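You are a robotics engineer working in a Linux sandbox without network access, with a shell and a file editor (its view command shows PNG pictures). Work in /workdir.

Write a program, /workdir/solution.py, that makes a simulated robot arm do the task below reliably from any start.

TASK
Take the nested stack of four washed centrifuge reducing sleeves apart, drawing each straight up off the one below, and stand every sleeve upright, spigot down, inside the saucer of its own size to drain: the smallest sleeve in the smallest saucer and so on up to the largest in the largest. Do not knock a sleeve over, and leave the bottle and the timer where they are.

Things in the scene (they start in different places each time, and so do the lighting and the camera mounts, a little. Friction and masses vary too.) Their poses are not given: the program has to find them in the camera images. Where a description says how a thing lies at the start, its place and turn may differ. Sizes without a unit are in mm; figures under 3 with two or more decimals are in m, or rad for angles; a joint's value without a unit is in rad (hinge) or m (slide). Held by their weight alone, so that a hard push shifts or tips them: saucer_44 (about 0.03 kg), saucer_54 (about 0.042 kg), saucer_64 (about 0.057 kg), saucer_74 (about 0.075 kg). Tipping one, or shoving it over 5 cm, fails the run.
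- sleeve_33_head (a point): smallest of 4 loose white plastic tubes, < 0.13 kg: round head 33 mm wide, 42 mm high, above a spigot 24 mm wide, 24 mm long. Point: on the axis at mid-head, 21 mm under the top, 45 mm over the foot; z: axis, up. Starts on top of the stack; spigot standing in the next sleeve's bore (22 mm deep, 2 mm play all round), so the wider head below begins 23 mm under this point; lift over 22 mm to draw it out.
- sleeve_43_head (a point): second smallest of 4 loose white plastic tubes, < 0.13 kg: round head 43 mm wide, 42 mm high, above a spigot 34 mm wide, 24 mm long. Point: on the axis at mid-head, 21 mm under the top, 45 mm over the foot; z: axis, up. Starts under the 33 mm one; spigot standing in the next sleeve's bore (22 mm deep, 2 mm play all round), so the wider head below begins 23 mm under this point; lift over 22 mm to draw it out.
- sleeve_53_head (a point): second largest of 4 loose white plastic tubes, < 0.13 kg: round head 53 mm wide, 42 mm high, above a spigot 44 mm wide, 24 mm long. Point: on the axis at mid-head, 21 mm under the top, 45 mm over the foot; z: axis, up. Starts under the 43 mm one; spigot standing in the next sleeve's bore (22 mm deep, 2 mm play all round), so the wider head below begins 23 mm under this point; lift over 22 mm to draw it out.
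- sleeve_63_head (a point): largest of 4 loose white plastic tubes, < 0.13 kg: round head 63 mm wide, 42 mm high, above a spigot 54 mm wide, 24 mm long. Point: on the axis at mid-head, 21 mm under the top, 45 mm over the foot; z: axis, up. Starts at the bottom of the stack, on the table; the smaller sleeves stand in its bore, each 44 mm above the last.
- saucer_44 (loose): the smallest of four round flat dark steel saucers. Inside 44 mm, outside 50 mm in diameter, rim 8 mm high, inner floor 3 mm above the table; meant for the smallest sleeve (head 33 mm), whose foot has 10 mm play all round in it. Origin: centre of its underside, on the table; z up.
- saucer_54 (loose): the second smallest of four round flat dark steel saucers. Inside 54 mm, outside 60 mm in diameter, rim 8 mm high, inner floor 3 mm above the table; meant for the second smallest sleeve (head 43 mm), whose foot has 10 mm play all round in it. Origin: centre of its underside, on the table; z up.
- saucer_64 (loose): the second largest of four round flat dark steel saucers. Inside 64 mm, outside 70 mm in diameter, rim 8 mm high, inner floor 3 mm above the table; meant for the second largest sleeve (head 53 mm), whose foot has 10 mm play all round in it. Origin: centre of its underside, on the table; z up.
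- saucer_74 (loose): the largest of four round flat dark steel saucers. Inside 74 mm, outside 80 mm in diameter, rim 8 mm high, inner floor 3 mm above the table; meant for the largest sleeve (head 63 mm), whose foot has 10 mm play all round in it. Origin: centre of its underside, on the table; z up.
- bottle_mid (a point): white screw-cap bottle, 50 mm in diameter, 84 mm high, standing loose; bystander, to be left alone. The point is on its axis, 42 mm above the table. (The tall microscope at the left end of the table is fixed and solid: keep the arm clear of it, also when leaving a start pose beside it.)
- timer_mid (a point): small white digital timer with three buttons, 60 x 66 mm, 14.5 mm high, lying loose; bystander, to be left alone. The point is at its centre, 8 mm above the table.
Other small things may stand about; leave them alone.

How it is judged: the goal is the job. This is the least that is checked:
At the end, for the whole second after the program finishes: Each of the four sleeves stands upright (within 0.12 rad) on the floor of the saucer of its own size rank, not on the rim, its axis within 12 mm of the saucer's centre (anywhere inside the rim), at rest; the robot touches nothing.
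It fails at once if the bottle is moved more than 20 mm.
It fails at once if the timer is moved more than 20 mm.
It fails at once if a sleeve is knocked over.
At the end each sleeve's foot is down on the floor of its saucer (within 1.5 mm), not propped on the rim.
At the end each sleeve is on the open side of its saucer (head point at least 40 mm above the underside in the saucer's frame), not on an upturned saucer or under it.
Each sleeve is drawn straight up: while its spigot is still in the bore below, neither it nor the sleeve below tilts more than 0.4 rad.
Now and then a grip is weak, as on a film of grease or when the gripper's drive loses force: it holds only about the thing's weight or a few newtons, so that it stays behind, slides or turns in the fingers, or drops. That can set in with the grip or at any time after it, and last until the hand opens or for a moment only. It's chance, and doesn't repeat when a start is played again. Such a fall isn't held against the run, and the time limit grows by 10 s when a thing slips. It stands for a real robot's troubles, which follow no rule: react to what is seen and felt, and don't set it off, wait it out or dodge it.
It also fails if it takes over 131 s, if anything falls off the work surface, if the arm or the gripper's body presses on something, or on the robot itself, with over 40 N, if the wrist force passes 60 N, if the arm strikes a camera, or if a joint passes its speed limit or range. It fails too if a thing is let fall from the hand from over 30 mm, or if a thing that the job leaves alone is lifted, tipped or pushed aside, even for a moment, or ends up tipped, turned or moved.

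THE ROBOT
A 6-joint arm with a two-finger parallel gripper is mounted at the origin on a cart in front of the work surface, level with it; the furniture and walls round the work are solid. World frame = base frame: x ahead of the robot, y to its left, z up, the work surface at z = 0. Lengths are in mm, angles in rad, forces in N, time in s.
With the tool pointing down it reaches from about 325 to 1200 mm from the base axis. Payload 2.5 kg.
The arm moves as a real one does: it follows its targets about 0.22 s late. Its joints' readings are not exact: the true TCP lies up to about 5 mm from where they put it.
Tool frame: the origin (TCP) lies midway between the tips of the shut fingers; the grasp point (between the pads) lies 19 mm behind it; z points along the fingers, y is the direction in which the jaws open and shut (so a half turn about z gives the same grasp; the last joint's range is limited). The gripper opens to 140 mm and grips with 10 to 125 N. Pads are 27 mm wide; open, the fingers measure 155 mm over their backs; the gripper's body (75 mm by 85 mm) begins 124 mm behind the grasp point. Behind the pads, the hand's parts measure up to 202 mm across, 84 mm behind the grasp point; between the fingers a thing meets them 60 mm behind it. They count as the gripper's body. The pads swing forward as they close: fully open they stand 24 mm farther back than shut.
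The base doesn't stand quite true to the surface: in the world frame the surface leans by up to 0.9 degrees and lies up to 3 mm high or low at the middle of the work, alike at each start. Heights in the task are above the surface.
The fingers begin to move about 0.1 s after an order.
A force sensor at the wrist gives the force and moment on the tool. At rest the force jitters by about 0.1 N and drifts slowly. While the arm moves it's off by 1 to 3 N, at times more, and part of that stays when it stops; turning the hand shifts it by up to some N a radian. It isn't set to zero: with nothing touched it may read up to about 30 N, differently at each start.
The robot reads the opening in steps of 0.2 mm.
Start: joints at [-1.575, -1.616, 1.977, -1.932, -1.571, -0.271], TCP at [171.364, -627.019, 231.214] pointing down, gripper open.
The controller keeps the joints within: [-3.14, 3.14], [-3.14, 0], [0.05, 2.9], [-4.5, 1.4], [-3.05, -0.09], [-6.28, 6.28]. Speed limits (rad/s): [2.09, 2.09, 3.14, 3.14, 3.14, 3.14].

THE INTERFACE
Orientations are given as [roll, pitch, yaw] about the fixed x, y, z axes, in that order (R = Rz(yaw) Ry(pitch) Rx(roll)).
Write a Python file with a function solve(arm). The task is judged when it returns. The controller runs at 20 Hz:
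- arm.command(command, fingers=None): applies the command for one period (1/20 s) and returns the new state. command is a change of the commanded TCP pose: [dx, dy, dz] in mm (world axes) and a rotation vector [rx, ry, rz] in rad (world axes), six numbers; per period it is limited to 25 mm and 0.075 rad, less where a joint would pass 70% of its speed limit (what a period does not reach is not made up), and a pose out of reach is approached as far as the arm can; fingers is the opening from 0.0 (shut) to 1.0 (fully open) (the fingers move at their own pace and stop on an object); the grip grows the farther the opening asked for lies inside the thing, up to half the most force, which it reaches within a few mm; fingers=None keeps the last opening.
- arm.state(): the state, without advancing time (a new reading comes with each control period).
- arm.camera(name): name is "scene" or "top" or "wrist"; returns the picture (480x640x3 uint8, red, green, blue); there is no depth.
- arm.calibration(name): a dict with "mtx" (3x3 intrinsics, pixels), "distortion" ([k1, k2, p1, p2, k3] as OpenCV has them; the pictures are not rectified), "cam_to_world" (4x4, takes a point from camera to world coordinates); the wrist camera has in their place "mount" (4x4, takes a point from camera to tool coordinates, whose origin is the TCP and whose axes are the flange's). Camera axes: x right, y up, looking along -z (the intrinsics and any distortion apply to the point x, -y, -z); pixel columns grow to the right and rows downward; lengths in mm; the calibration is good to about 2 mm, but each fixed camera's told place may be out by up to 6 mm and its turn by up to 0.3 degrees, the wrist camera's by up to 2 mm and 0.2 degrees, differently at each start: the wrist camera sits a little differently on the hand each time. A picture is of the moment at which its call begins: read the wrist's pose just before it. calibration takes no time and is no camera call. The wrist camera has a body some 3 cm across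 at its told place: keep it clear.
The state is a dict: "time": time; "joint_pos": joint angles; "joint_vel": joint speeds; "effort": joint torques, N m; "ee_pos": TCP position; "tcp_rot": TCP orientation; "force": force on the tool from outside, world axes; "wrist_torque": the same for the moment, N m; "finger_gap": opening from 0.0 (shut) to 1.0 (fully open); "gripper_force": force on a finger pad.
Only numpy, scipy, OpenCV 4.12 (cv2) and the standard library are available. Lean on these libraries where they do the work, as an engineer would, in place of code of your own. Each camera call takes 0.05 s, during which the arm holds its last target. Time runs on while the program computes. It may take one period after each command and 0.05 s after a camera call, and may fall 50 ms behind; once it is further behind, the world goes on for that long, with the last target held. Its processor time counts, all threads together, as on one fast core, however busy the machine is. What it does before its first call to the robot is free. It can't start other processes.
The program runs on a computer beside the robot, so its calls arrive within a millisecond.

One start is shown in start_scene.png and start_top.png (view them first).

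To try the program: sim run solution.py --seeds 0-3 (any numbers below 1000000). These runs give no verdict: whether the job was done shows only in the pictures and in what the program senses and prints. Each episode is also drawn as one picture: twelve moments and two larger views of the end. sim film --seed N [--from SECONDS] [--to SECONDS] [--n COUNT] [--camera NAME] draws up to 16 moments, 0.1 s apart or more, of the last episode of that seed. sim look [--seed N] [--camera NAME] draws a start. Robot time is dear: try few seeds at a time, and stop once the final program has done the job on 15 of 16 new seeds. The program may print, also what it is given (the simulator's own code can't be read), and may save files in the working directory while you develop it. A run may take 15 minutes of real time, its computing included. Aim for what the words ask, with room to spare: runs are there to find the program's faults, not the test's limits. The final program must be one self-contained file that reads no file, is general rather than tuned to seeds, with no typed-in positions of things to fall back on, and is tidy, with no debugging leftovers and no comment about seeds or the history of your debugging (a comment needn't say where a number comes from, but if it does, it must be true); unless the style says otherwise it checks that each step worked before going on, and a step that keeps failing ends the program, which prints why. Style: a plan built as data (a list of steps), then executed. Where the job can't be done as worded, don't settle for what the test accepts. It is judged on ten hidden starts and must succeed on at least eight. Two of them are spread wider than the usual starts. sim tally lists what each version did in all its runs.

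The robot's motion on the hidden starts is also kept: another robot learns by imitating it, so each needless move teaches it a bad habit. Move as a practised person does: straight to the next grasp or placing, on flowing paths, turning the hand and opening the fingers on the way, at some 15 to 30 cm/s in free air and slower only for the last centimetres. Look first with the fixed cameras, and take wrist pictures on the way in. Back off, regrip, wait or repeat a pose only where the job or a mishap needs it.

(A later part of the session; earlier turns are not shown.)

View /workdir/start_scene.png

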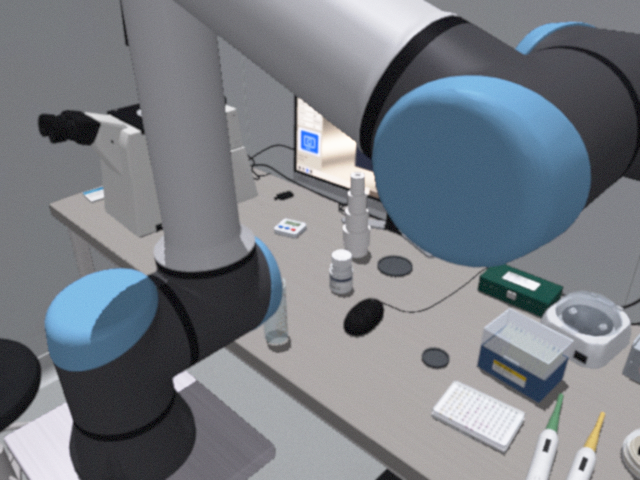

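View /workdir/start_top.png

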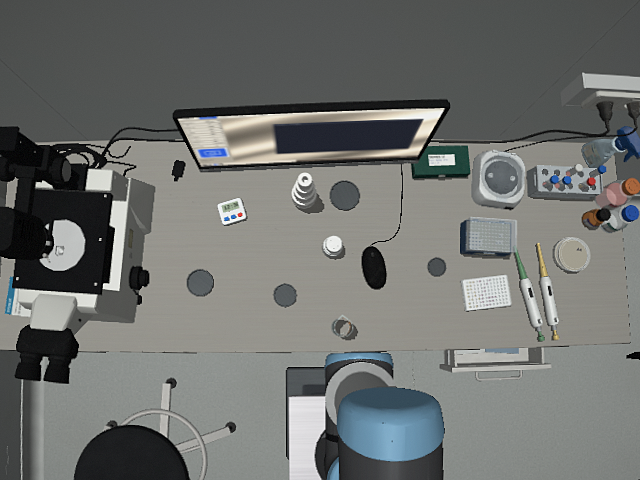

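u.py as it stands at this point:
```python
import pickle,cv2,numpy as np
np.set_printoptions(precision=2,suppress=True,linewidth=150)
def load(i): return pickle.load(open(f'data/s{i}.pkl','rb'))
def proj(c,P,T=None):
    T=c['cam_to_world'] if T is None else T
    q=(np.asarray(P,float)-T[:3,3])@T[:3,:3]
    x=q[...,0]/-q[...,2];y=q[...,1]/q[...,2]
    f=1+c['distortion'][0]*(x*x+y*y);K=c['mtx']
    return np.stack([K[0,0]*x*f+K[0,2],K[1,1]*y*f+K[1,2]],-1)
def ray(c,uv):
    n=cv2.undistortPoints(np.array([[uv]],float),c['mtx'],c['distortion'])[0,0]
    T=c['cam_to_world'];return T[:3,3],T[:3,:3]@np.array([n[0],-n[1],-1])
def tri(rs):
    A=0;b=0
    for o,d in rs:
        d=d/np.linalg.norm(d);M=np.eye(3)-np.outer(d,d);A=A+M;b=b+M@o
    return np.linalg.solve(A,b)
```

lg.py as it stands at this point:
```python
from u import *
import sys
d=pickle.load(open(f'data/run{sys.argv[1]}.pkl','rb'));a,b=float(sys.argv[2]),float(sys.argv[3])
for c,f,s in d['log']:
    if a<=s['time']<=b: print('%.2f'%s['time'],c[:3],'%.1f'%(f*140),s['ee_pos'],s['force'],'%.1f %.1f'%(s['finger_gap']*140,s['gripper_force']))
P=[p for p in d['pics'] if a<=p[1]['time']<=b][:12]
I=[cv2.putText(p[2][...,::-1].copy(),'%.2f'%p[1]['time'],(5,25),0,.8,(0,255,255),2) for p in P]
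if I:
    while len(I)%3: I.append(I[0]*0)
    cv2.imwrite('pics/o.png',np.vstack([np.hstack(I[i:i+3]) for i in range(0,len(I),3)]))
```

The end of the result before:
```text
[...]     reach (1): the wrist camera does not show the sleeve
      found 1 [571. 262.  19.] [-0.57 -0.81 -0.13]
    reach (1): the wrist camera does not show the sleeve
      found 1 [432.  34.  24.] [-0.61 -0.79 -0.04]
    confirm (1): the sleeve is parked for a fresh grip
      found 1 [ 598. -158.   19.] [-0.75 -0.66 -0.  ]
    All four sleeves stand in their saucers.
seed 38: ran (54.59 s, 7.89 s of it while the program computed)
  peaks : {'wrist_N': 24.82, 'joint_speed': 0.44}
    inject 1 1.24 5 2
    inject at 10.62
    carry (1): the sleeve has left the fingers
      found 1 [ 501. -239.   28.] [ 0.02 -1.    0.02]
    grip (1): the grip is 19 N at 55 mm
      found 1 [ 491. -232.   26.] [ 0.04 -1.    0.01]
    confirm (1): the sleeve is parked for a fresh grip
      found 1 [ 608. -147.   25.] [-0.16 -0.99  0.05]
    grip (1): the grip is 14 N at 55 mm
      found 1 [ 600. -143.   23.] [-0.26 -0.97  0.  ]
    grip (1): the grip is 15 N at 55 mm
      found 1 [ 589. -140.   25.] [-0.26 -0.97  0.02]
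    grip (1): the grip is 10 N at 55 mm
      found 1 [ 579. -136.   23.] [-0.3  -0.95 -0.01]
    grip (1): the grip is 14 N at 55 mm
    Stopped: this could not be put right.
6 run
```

```bash
cd /workdir; python3 - <<'E'
from u import *
I=[]
for n in (34,35,36,38):
    try:
        d=pickle.load(open(f'data/run{n}.pkl','rb'));I.append(np.vstack([d['fin'][1][2],d['pics'][-2][2],d['pics'][-1][2]])[...,::-1])
    except Exception as e: print(n,e)
cv2.imwrite('pics/sc.png',np.hstack(I))
E
ls pics | tail -12; grep -A60 'seed 35:' last.log | grep -A12 'inject at'; sim film --seed 35 --from 25 --to 28.1 --n 9; sim film --seed 34 --from 25 --to 28.1 --n 9
```

View /workdir/pics/sc.png

```text
34 [Errno 2] No such file or directory: 'data/run34.pkl'
35 [Errno 2] No such file or directory: 'data/run35.pkl'
look_1.png
look_2.png
look_3.png
look_4.png
look_5.png
look_6.png
m0.png
m1.png
o.png
sc.png
w0.png
w1.png
    inject at 23.09
      held 23.24 8.0 0.02 0.92
      held 23.44 1.9 0.01 0.08
    carry (3): the sleeve has left the fingers
      rest 3 [0. 0. 0.] 0.0 0.0
      found 3 [405. -23.  30.] [-0.9  -0.43  0.  ]
      rest 3 [-0.   0.9 -0.3] 0.75 0.98
      rest 3 [0.1 0.9 0.4] 0.86 1.0
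seed 36: ran (47.54 s, 0.54 s of it while the program computed)
  peaks (forces smoothed over 0.04 s; joint_speed as a share of its limit): {'wrist_N': 14.52, 'joint_speed': 0.57}
  printed:
    inject 1 1.39 5 2
      rest 0 [ 6.8  2.2 -0.9] 0.93 0.89
picture: /workdir/pics/part_0_35.png
picture: /workdir/pics/part_1_34.png
```

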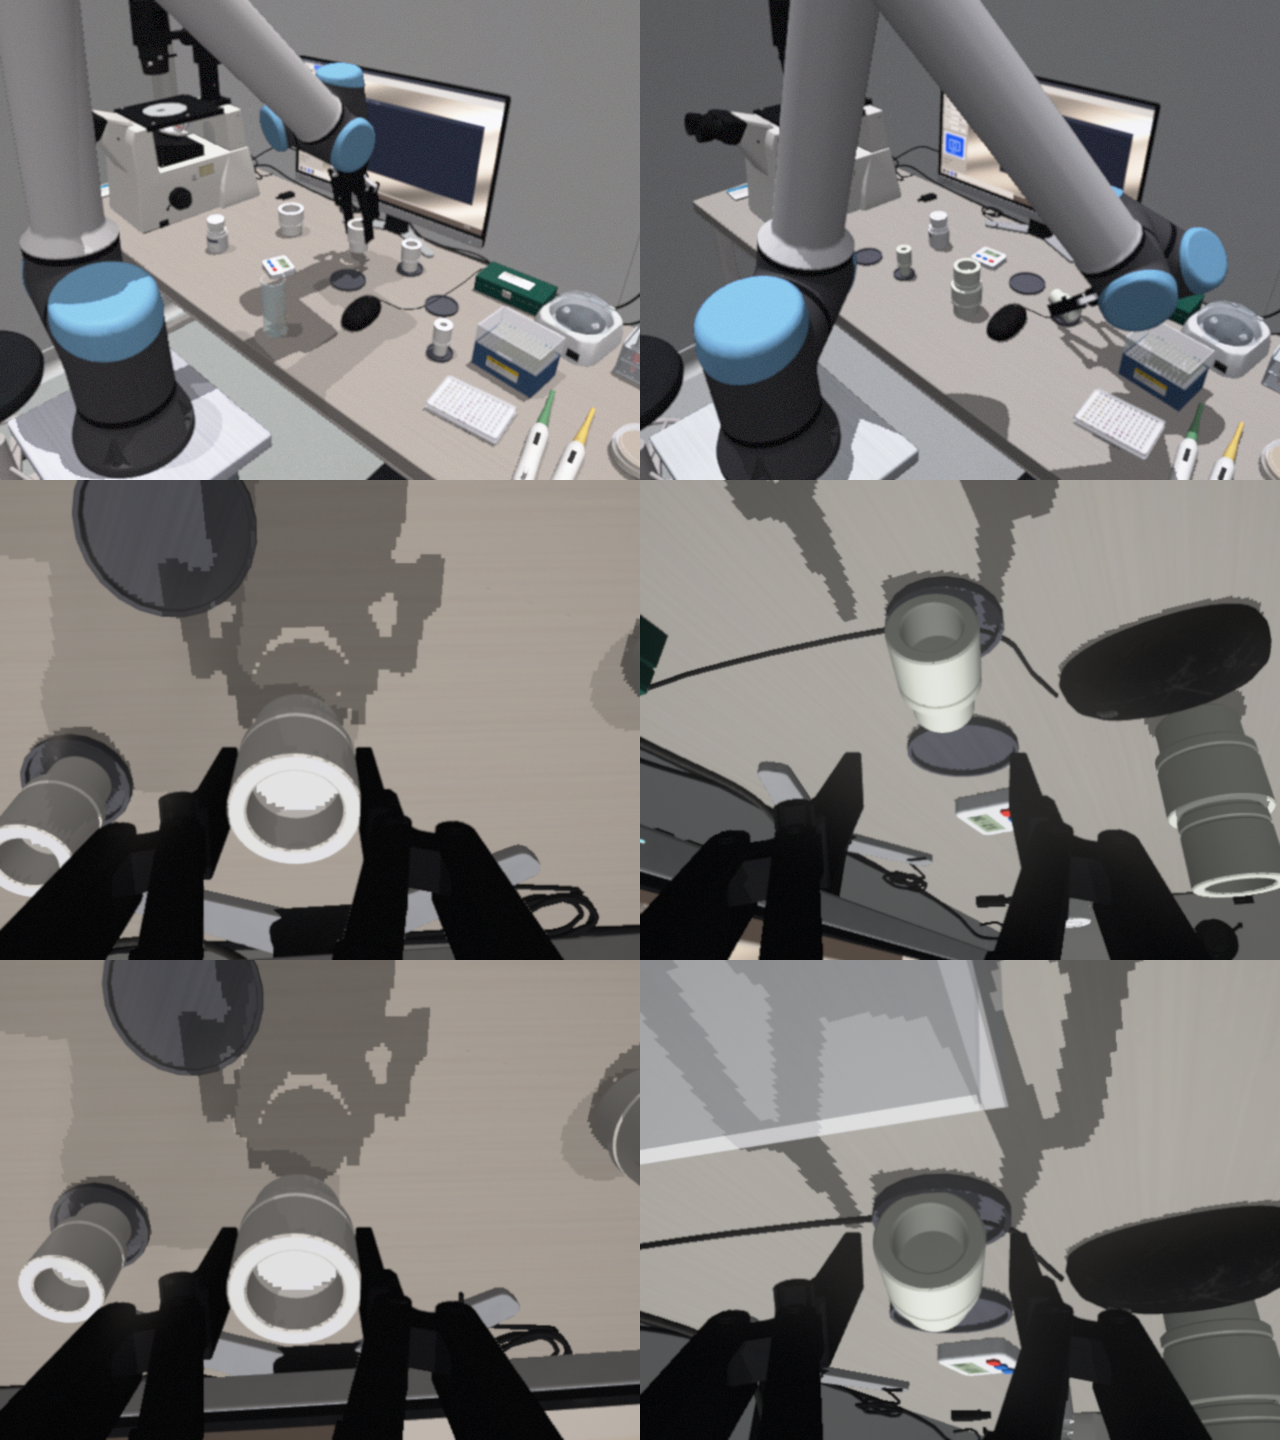

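View /workdir/pics/part_0_35.png

```bash
cd /workdir; python3 lg.py 38 11 26 | awk 'NR%12==0'
```

View /workdir/pics/o.png

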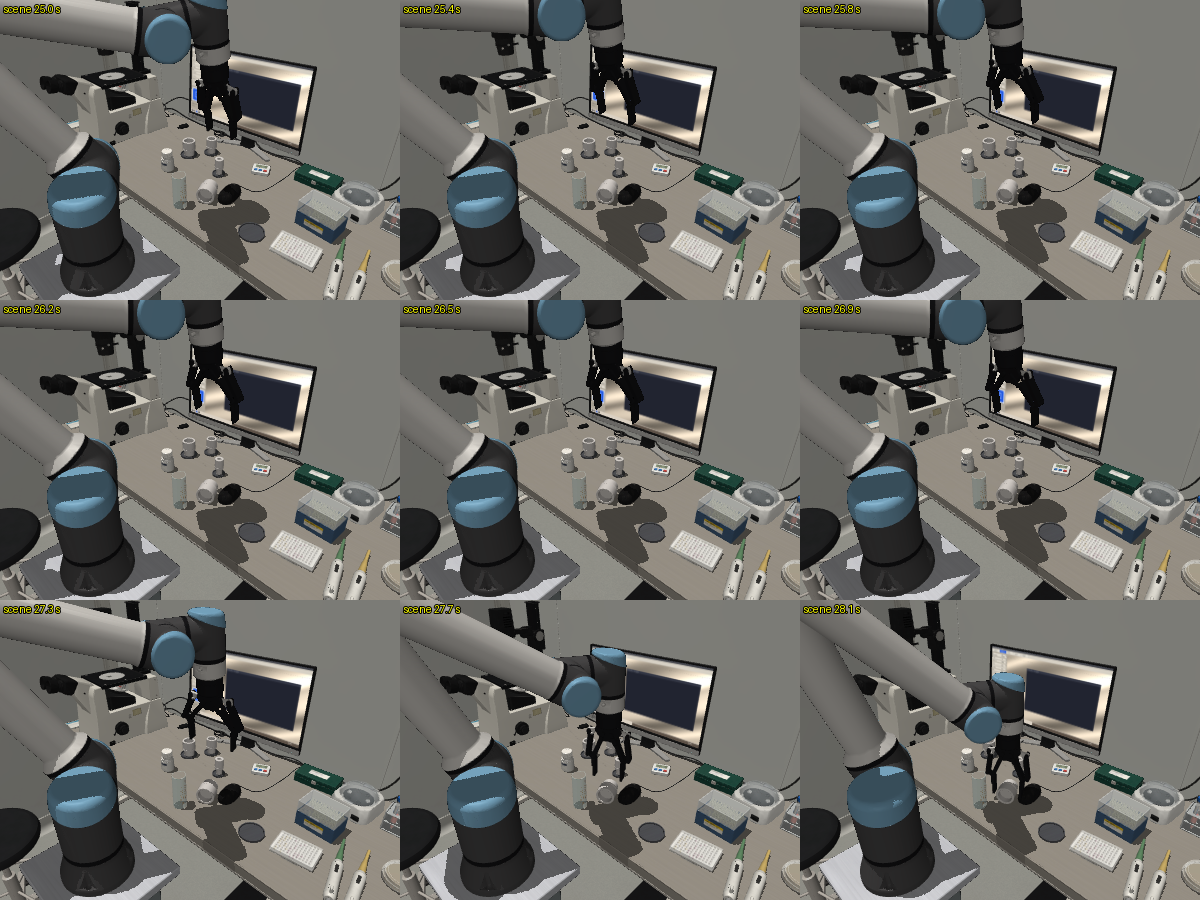

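```text
11.57 [0. 0. 0.] 65.0 [ 512.14 -223.73  108.58] [10.64  2.89  0.95] 65.0 0.0
12.22 [-2.78  3.13 12.83] 65.0 [ 501.17 -211.86  161.35] [11.08  2.4   0.4 ] 65.0 0.0
12.82 [0. 0. 0.] 140.0 [ 475.32 -182.7   281.28] [10.18  2.84  1.2 ] 65.0 0.0
14.85 [ 0.66 -1.12 -4.92] 140.0 [ 473.61 -181.45  284.18] [9.86 3.52 1.16] 139.9 0.0
15.45 [ 0.66 -1.12 -4.92] 65.0 [ 481.11 -193.77  229.72] [10.84  3.01  0.53] 105.2 0.0
16.05 [ 0.66 -1.12 -4.92] 65.0 [ 489.09 -207.13  170.51] [10.7   2.45  2.25] 65.0 0.0
16.70 [ 0.43 -0.73 -9.42] 65.0 [ 499.93 -220.88  106.95] [11.43  2.88  1.59] 65.0 0.0
17.35 [0. 0. 0.] 65.0 [ 503.73 -224.74   19.41] [10.92  3.11 -0.1 ] 65.0 0.0
18.00 [0.   0.   6.12] 65.0 [ 503.71 -224.65   15.5 ] [10.51  2.51 -0.06] 65.0 0.0
18.60 [-0.85  1.08  5.03] 65.0 [ 500.93 -221.2    95.22] [10.61  2.14  2.04] 65.0 0.0
19.20 [-0.85  1.08  5.02] 65.0 [ 490.91 -208.17  158.39] [10.46  2.25 -0.03] 65.0 0.0
19.80 [-0.85  1.08  5.02] 65.0 [ 480.94 -195.31  219.01] [11.46  2.4   0.94] 65.0 0.0
20.40 [-0.06  0.07  0.34] 65.0 [ 470.62 -182.56  278.34] [10.16  3.22  1.12] 65.0 0.0
22.33 [ 0.61 -1.11 -5.99] 140.0 [ 468.98 -180.31  288.65] [9.97 2.65 0.82] 139.9 0.0
22.98 [  3.69  -2.18 -17.63] 88.0 [ 481.31 -202.39  173.44] [10.72  2.29 -0.89] 117.6 0.0
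23.63 [ 0.    0.   -1.47] 88.0 [ 493.45 -217.95   25.  ] [10.67  2.49  0.29] 88.0 0.0
24.34 [0.   0.   5.47] 64.5 [ 494.24 -217.8     4.76] [11.3   3.09  2.65] 66.2 46.7
24.99 [10.56  6.87  0.  ] 64.5 [ 505.08 -210.42   71.24] [9.43 1.71 0.83] 66.2 49.4
25.64 [ 0.02  0.01 -9.47] 64.5 [ 608.22 -143.49   69.43] [11.1   3.84  1.14] 66.2 49.4
```

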